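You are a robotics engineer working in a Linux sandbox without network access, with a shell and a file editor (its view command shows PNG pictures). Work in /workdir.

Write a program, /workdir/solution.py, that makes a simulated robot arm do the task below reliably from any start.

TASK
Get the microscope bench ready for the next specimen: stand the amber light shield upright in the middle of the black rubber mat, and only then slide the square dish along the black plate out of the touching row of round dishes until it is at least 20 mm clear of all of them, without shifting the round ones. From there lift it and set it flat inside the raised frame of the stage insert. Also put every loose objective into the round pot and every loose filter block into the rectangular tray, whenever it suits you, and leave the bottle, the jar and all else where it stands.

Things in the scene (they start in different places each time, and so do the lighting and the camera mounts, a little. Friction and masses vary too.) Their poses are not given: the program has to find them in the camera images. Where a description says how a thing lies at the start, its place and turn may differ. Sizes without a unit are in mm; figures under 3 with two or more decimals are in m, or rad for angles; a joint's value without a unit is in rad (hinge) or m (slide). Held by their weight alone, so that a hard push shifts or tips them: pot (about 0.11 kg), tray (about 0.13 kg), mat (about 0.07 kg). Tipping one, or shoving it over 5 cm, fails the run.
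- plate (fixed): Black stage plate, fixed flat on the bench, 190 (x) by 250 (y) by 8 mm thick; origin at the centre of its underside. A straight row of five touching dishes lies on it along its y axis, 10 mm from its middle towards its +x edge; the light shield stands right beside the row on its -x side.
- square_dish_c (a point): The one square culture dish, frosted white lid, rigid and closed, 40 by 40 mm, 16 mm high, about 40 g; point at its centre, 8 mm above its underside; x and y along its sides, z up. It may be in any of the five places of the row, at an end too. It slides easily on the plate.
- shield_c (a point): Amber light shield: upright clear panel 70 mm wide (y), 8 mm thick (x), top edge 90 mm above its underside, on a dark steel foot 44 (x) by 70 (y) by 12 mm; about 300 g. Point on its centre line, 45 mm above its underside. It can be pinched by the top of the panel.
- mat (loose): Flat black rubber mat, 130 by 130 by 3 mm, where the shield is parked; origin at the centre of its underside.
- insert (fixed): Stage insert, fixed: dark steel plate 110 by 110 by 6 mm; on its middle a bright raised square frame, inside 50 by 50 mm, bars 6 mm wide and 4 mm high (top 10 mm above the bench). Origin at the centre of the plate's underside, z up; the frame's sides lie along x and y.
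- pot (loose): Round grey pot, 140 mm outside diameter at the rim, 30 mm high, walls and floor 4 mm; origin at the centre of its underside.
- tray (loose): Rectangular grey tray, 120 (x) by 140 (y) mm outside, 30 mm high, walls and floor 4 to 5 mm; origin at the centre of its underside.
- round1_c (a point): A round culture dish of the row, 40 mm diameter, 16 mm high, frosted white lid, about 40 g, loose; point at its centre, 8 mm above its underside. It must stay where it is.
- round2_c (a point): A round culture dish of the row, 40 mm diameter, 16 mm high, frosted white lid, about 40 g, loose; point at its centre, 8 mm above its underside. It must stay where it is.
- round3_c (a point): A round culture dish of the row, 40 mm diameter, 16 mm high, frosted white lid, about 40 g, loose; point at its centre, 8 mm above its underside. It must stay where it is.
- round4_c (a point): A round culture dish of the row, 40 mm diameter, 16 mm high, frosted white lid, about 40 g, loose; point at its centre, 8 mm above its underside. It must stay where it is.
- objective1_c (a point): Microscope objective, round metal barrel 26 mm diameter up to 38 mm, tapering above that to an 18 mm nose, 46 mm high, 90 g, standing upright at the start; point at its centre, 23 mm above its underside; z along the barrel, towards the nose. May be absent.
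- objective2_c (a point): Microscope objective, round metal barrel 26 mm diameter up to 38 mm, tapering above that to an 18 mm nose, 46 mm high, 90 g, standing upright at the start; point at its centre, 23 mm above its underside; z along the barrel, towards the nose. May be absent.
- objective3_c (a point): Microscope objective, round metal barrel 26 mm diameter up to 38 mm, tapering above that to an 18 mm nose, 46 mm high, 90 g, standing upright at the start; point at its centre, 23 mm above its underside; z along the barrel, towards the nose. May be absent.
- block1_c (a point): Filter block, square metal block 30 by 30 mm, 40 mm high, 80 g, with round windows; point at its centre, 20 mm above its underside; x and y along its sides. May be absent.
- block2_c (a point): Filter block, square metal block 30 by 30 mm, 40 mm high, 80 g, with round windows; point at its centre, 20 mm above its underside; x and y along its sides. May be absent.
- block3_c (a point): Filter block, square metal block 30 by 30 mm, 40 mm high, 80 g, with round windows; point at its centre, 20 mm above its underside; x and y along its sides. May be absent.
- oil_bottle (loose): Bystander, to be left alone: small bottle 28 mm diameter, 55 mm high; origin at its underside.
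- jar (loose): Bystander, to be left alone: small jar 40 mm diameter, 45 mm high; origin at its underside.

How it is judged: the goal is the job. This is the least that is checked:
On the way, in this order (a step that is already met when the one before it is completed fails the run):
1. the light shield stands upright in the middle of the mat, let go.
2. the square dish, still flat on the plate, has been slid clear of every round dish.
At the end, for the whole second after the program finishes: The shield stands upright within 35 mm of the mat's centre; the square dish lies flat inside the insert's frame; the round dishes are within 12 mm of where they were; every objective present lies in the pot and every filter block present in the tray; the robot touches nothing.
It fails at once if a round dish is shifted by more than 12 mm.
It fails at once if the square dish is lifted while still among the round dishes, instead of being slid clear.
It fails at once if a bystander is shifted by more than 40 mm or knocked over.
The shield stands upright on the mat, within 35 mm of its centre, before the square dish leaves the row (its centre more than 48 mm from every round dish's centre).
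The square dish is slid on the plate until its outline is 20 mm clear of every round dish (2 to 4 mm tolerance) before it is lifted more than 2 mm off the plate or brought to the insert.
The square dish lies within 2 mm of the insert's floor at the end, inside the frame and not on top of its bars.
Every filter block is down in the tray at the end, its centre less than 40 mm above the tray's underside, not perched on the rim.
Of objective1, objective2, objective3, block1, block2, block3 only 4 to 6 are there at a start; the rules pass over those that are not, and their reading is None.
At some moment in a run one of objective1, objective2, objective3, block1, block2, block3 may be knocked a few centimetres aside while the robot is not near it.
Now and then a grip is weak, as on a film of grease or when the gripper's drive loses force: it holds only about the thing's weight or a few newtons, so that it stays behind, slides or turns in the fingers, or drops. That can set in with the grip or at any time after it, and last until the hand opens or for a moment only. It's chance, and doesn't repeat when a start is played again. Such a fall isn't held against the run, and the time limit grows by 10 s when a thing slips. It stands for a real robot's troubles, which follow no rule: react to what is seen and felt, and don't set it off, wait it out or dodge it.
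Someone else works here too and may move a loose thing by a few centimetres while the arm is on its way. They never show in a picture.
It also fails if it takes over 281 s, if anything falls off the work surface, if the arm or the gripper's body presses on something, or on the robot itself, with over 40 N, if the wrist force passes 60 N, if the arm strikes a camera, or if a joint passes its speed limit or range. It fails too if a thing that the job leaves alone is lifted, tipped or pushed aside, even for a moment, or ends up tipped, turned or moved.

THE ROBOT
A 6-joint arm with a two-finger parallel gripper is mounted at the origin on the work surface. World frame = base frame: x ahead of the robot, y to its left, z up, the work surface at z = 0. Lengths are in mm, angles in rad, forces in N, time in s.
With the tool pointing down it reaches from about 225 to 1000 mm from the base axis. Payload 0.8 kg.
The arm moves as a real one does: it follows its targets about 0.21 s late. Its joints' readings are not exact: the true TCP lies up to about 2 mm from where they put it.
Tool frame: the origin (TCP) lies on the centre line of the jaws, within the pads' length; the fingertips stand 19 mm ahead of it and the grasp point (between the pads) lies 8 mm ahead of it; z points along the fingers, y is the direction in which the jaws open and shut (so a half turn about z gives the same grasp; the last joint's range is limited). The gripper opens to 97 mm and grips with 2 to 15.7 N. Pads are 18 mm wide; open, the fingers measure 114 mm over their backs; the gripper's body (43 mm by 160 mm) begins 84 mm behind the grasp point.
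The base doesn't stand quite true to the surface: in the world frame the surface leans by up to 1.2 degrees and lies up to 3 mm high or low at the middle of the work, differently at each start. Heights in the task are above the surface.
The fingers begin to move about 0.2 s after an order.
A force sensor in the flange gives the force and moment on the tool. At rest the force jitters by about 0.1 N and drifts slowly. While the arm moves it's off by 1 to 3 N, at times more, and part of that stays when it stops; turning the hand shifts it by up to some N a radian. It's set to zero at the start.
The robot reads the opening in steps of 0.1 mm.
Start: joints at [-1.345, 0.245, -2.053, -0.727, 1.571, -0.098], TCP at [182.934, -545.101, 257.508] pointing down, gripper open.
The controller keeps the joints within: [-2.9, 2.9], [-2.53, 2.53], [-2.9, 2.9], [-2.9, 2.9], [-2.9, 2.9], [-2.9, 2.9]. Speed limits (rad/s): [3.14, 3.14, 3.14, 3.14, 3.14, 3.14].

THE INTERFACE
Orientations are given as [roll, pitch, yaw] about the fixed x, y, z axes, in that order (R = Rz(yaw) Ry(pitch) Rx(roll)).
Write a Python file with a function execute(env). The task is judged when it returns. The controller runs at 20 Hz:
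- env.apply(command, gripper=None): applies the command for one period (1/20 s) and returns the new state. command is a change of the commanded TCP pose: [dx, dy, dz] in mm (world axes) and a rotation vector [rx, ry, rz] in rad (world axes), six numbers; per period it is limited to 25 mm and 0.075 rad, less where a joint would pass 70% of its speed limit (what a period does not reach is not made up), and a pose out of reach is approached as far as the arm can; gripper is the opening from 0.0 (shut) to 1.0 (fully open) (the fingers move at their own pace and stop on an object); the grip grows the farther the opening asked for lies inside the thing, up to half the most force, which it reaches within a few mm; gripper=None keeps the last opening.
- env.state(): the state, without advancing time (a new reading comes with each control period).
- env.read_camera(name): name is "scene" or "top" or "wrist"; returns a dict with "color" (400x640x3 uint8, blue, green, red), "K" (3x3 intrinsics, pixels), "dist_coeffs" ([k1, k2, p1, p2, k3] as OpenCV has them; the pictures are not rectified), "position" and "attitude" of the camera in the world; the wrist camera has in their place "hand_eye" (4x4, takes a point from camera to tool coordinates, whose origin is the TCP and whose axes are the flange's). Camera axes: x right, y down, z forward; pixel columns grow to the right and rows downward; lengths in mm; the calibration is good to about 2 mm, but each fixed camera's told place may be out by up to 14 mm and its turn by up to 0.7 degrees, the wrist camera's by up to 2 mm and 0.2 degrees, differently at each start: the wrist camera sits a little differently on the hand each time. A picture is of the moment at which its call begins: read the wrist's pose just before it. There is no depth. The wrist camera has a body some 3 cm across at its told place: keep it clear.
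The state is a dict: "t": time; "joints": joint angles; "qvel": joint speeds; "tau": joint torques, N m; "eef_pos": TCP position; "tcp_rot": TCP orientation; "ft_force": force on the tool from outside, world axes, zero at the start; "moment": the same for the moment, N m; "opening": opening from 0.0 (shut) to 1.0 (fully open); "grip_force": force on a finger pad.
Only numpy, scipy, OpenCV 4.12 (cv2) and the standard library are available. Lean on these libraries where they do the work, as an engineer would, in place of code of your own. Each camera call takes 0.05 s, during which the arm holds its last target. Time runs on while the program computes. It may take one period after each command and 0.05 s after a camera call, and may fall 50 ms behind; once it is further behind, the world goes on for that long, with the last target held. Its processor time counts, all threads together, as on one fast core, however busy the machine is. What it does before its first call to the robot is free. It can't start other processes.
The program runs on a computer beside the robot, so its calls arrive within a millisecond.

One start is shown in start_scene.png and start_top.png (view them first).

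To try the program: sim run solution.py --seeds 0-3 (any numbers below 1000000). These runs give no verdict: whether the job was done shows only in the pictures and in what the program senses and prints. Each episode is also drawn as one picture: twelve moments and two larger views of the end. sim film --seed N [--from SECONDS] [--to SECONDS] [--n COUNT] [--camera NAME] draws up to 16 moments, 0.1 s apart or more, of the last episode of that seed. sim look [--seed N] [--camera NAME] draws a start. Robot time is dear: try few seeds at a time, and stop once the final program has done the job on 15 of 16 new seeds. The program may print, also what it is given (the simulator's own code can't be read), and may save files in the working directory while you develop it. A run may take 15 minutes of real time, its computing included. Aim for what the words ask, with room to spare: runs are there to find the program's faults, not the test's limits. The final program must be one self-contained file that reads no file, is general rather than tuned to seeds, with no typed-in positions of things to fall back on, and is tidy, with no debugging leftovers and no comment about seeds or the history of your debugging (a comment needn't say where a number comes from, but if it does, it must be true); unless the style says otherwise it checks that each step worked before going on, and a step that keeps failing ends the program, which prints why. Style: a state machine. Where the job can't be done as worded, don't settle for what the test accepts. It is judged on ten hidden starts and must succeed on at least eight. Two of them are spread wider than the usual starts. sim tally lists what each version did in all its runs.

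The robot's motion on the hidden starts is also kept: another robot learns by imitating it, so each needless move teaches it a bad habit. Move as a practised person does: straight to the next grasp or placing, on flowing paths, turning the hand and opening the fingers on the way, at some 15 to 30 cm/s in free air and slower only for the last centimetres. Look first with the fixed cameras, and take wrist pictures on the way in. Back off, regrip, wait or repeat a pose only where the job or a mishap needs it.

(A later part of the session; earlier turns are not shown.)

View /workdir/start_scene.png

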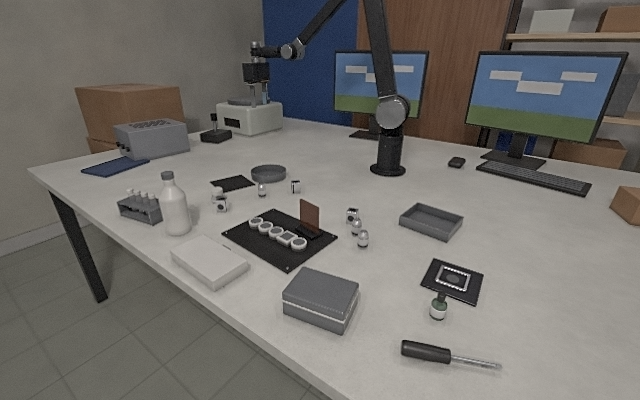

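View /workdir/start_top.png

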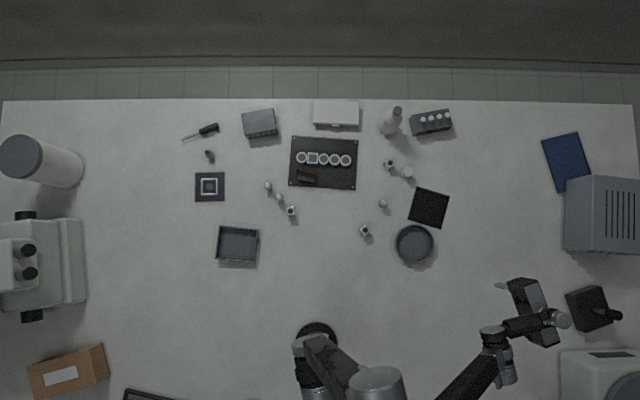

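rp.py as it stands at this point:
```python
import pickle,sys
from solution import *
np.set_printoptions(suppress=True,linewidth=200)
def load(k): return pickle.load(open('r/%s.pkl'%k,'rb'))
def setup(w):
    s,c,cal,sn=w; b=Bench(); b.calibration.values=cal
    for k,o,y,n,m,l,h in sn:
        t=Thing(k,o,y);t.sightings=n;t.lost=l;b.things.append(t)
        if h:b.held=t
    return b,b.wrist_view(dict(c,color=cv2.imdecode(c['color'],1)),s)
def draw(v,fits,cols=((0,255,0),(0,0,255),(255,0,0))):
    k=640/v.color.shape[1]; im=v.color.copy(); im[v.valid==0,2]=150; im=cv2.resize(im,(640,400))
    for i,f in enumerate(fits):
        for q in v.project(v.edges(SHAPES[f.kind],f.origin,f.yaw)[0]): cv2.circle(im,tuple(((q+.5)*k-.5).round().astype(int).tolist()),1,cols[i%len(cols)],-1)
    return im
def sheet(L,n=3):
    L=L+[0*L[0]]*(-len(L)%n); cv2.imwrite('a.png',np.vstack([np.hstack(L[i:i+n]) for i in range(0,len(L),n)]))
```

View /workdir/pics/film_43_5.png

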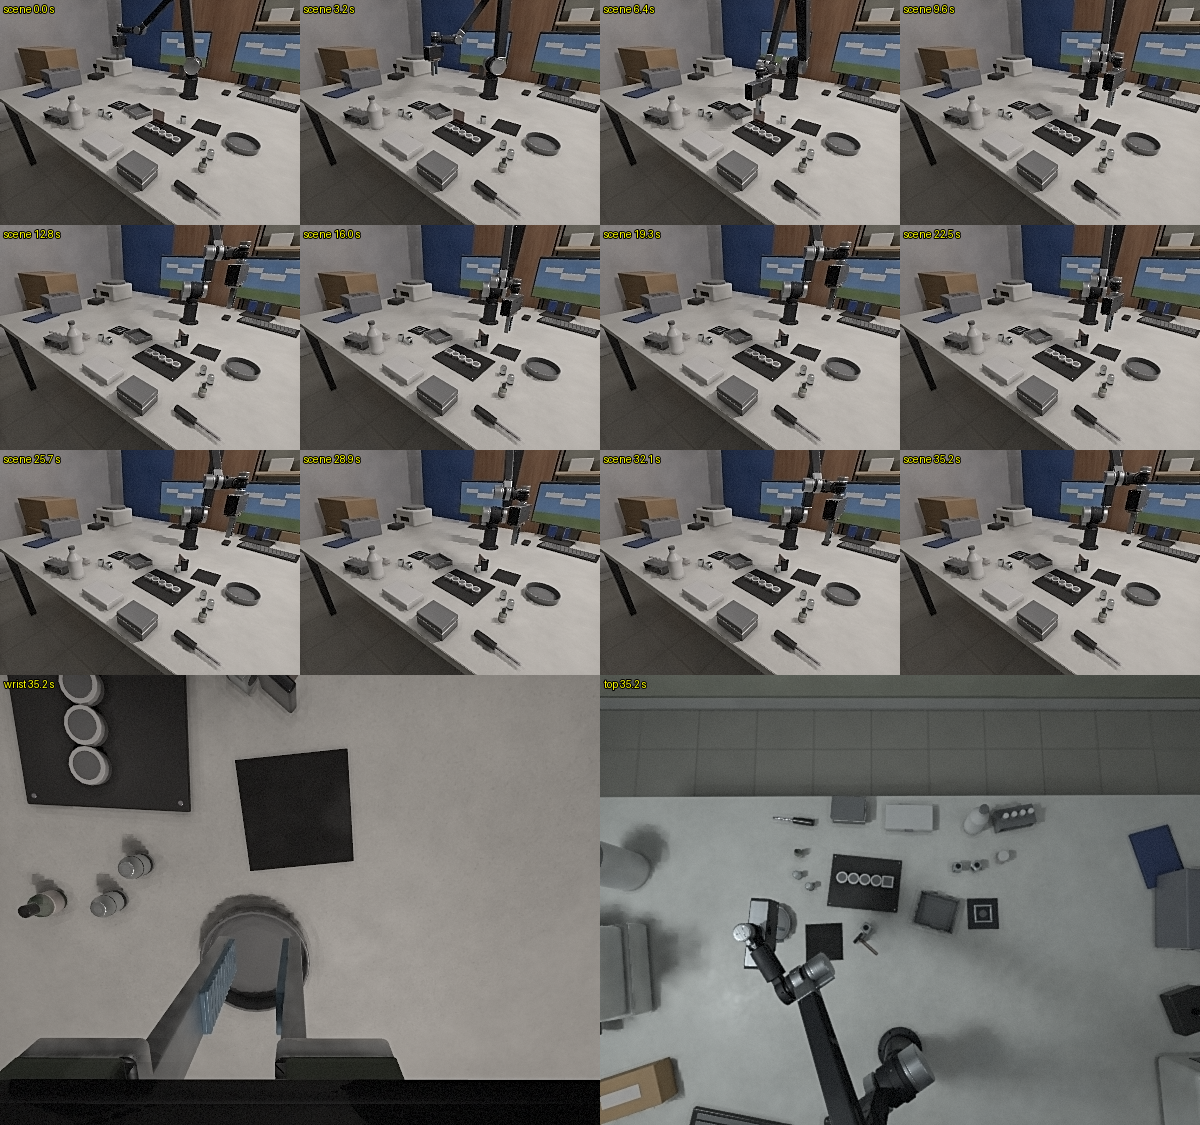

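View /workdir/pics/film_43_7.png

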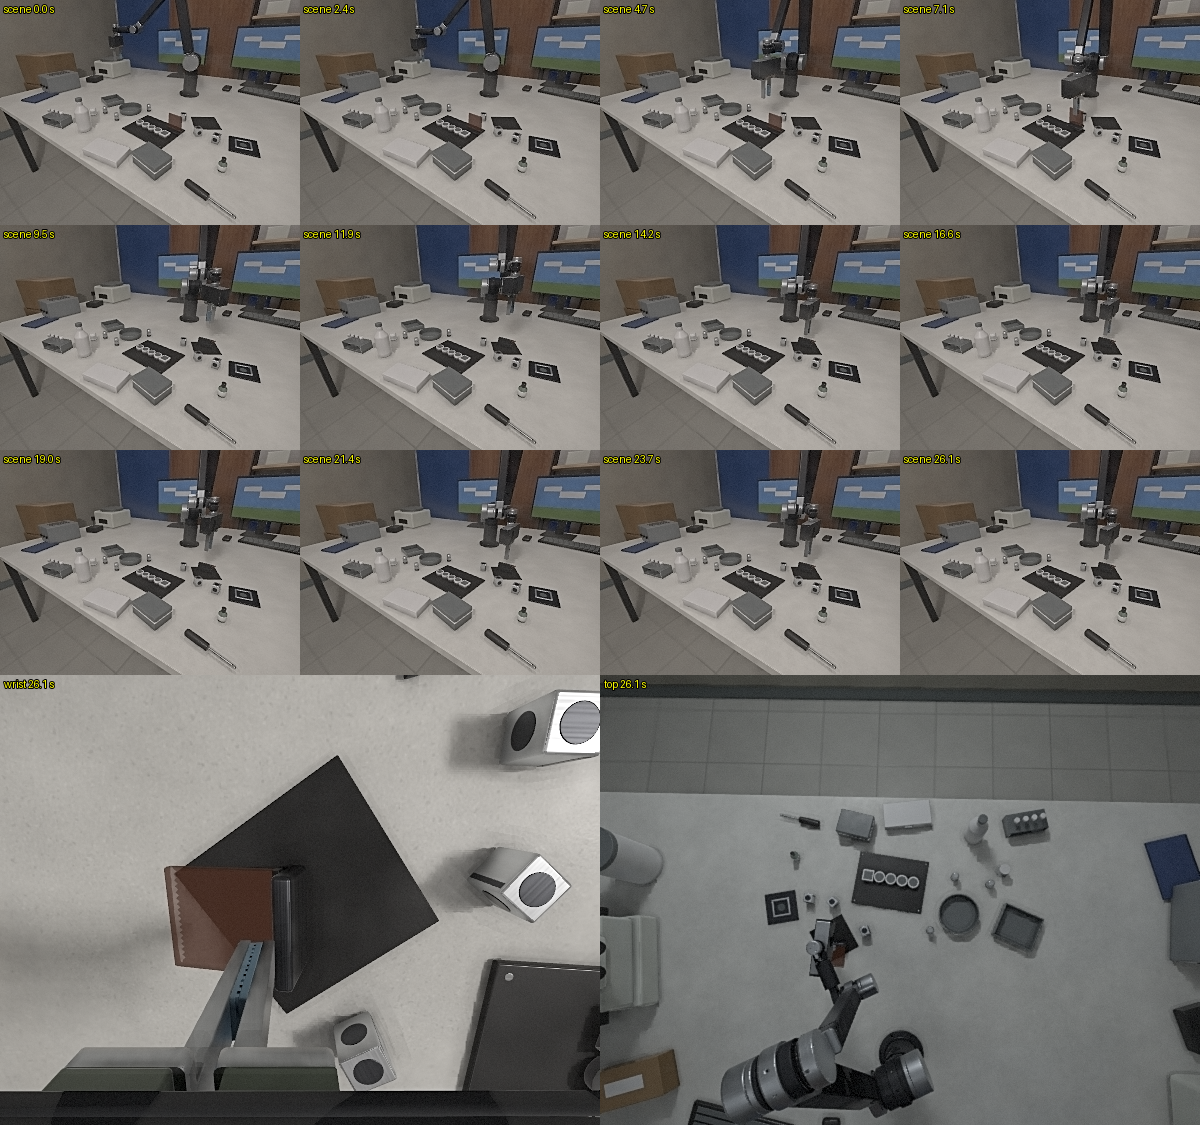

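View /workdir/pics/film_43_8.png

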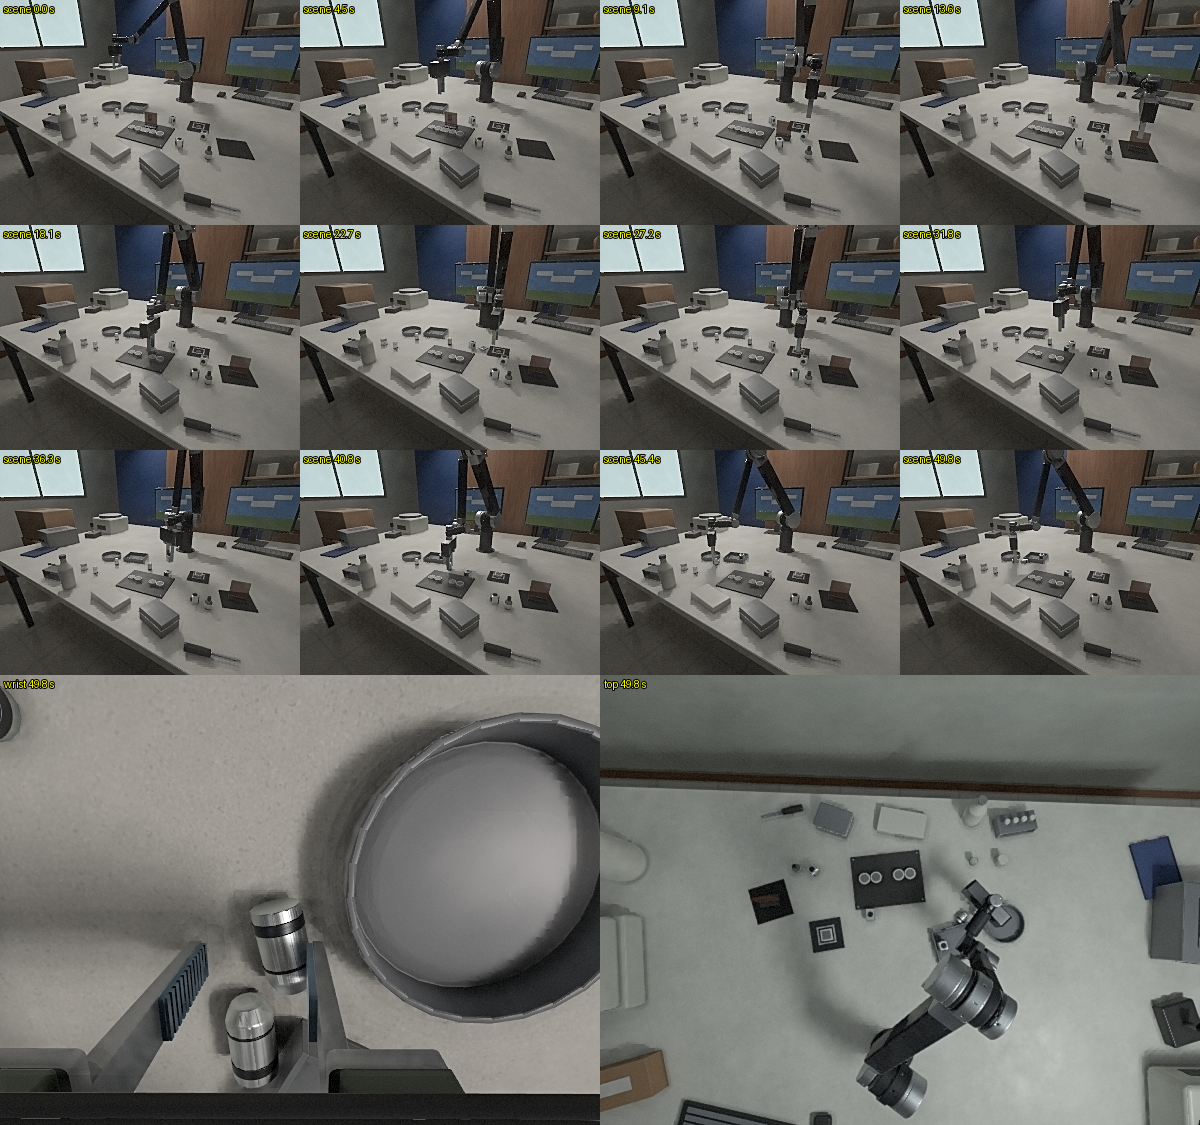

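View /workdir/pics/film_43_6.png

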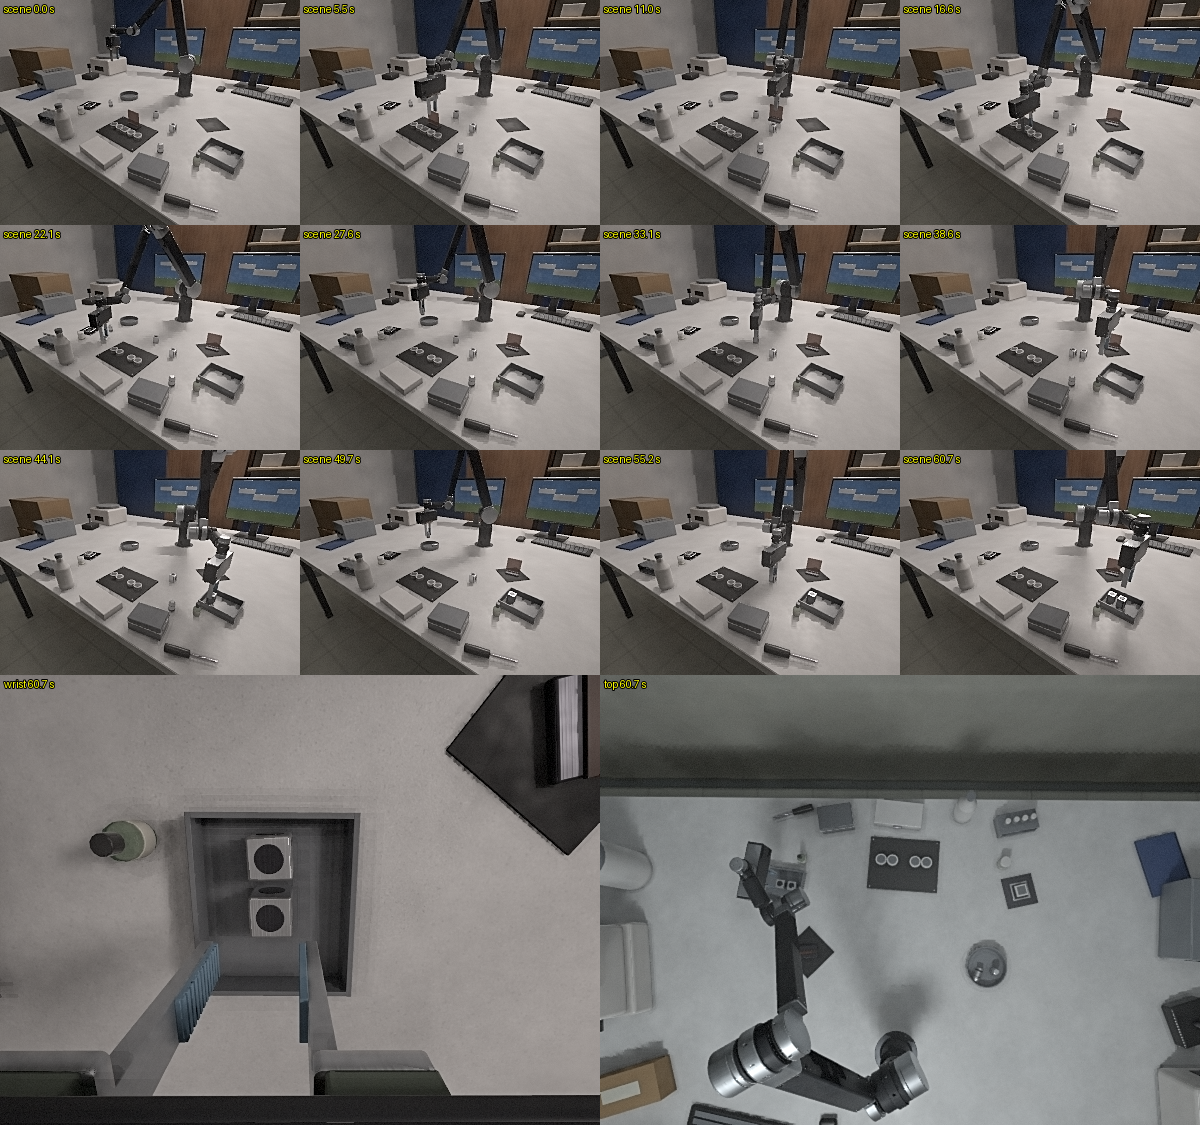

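```bash
cd /workdir; python3 - <<'E'
from rp import *
r=load(3);L=[]
for w in r['w']:
    if 42.5<w[0]['t']<47:
        b,v=setup(w);T=[t for t in b.all('objective','tray','pot') if not t.lost]
        print(round(w[0]['t'],2),[(t.kind,t.origin.round(),round(t.yaw,2),round(polish([v],t,2).score,2)) for t in T if t.name=='objective']);L.append(draw(v,T))
sheet(L[:12],3)
for x in r['st']:
    if 44.6<x[0]['t']<46.3: print(round(x[0]['t'],2),x[1].round(1),x[0]['eef_pos'].round(1),x[0]['ft_force'].round(0),round(x[0]['opening']*97),x[4])
E
```

View /workdir/a.png

```text
42.65 [('objective', array([ 661., -275.,    0.]), 0.0, 0.45), ('objective', array([ 508., -258.,    0.]), 0.0, 0.47), ('objective', array([ 435., -274.,   97.]), np.float64(0.3), 0.02)]
42.9 [('objective', array([ 661., -275.,    0.]), 0.0, 0.28), ('objective', array([ 508., -257.,    0.]), 0.0, 0.51)]
43.6 [('objective', array([ 661., -275.,    0.]), 0.0, 0.09), ('objective', array([ 508., -257.,    0.]), 0.0, 0.37), ('objective lying', array([ 328., -254.,    4.]), np.float64(1.86), 0.34)]
44.0 [('objective', array([ 661., -275.,    0.]), 0.0, 0.27), ('objective', array([ 508., -256.,    0.]), 0.0, 0.3), ('objective lying', array([ 327., -254.,    4.]), np.float64(1.84), 0.32)]
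44.4 [('objective', array([ 661., -275.,    0.]), 0.0, 0.53), ('objective lying', array([ 494., -278.,    0.]), np.float64(2.31), 0.47), ('objective lying', array([ 327., -254.,    4.]), np.float64(1.84), 0.3)]
44.75 [('objective', array([ 661., -275.,    0.]), 0.0, 0.51), ('objective lying', array([ 493., -278.,    0.]), np.float64(2.3), 0.48), ('objective lying', array([ 327., -254.,    4.]), np.float64(1.84), 0.19)]
45.15 [('objective', array([ 661., -274.,    0.]), 0.0, 0.51), ('objective lying', array([ 493., -278.,    0.]), np.float64(2.3), 0.49), ('objective lying', array([ 327., -254.,    4.]), np.float64(1.84), 0.0)]
45.4 [('objective', array([ 661., -275.,    0.]), 0.0, 0.51), ('objective lying', array([ 327., -254.,    4.]), np.float64(1.84), 0.0)]
45.75 [('objective', array([ 661., -274.,    0.]), 0.0, 0.51), ('objective lying', array([ 494., -277.,    0.]), np.float64(2.32), 0.48), ('objective lying', array([ 327., -254.,    4.]), np.float64(1.84), 0.0)]
46.15 [('objective', array([ 661., -274.,    0.]), 0.0, 0.51), ('objective lying', array([ 327., -254.,    4.]), np.float64(1.84), 0.0)]
46.5 [('objective', array([ 662., -274.,    0.]), 0.0, 0.51), ('objective lying', array([ 494., -278.,    0.]), np.float64(2.36), 0.49), ('objective lying', array([ 327., -254.,    4.]), np.float64(1.84), 0.0)]
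46.9 [('objective', array([ 662., -274.,    0.]), 0.0, 0.5), ('objective lying', array([ 327., -254.,    4.]), np.float64(1.84), 0.0)]
44.65 [ 496.1 -274.3   75.7   -0.9] [ 503.2 -263.8   96.5] [2. 1. 1.] 49 False
44.7 [ 495.3 -275.4   73.6   -0.9] [ 502.4 -265.7   96.4] [ 2. -0.  1.] 49 False
44.75 [ 494.3 -276.7   66.8   -0.9] [ 501.7 -267.5   96.2] [2. 0. 2.] 49 False
44.85 [ 493.7 -277.8   60.3   -0.9] [ 500.8 -271.1   94.2] [ 0. -0.  0.] 49 False
44.9 [ 493.5 -278.2   55.8   -0.8] [ 500.4 -272.6   92.1] [1. 0. 1.] 49 True
44.95 [ 493.4 -278.3   51.3   -0.8] [ 500.3 -273.9   89.4] [ 1. -1. -0.] 49 True
45.0 [ 493.4 -278.4   46.8   -0.8] [ 500.1 -275.1   86. ] [ 2. -0.  1.] 49 True
45.05 [ 493.4 -278.4   42.3   -0.8] [ 500.1 -276.    82.2] [2. 0. 1.] 48 True
45.1 [ 493.4 -278.4   37.8   -0.8] [ 500.1 -277.    78.1] [ 2. -1.  0.] 48 True
45.15 [ 493.4 -278.4   28.8   -0.8] [ 499.6 -277.7   73.4] [ 3. -1.  0.] 48 True
45.25 [ 493.4 -277.9   21.9   -0.8] [ 499.8 -278.8   64.5] [ 2. -0. 31.] 48 True
45.3 [ 493.4 -278.    46.5   -0.8] [ 503.2 -280.2   63.8] [ 3.  2. 43.] 48 False
45.35 [ 493.4 -278.    46.1   -0.8] [ 505.5 -281.4   63.5] [ 7.  1. 41.] 48 False
45.4 [ 493.4 -278.    46.    -0.8] [ 505.6 -281.6   63.6] [ 6.  1. 37.] 48 False
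45.5 [ 493.4 -278.    46.    -0.8] [ 503.3 -280.4   64.3] [ 3.  1. 22.] 48 False
45.55 [ 493.6 -277.6   47.8   -0.8] [ 502.3 -280.1   64.6] [ 3.  1. 18.] 48 False
45.6 [ 493.7 -277.4   51.3   -0.8] [ 501.4 -279.7   64.7] [ 3.  1. 16.] 48 False
45.65 [ 493.7 -277.3   54.2   -0.8] [ 500.4 -279.2   64.8] [ 2.  1. 13.] 48 False
45.7 [ 493.7 -277.3   55.4   -0.8] [ 498.9 -278.6   65. ] [3. 0. 7.] 48 False
45.75 [ 493.8 -277.2   53.1   -0.8] [ 497.4 -277.9   65.4] [ 3. -0.  0.] 49 False
45.85 [ 493.4 -277.2   47.    -0.8] [ 495.2 -276.7   66.6] [ 3. -1.  0.] 49 True
45.9 [ 493.4 -277.2   42.5   -0.8] [ 495.  -276.6   67.4] [ 3. -1.  1.] 49 True
45.95 [ 493.4 -277.2   38.    -0.8] [ 494.5 -276.7   67.2] [ 3. -1.  0.] 49 True
46.0 [ 493.4 -277.2   32.    -0.8] [ 494.8 -277.3   67.6] [ 3. -1.  1.] 49 True
46.05 [ 493.4 -277.2   26.9   -0.8] [ 495.3 -278.    66.6] [ 3. -1.  1.] 49 True
46.1 [ 493.4 -277.2   22.6   -0.8] [ 497.  -278.9   64.9] [ 2.  1. 25.] 49 True
46.15 [ 493.4 -277.2   46.    -0.8] [ 500.2 -280.    64.4] [ 3.  3. 43.] 49 False
46.25 [ 493.4 -277.2   46.    -0.8] [ 502.6 -281.3   64.3] [ 5.  1. 36.] 49 False
```

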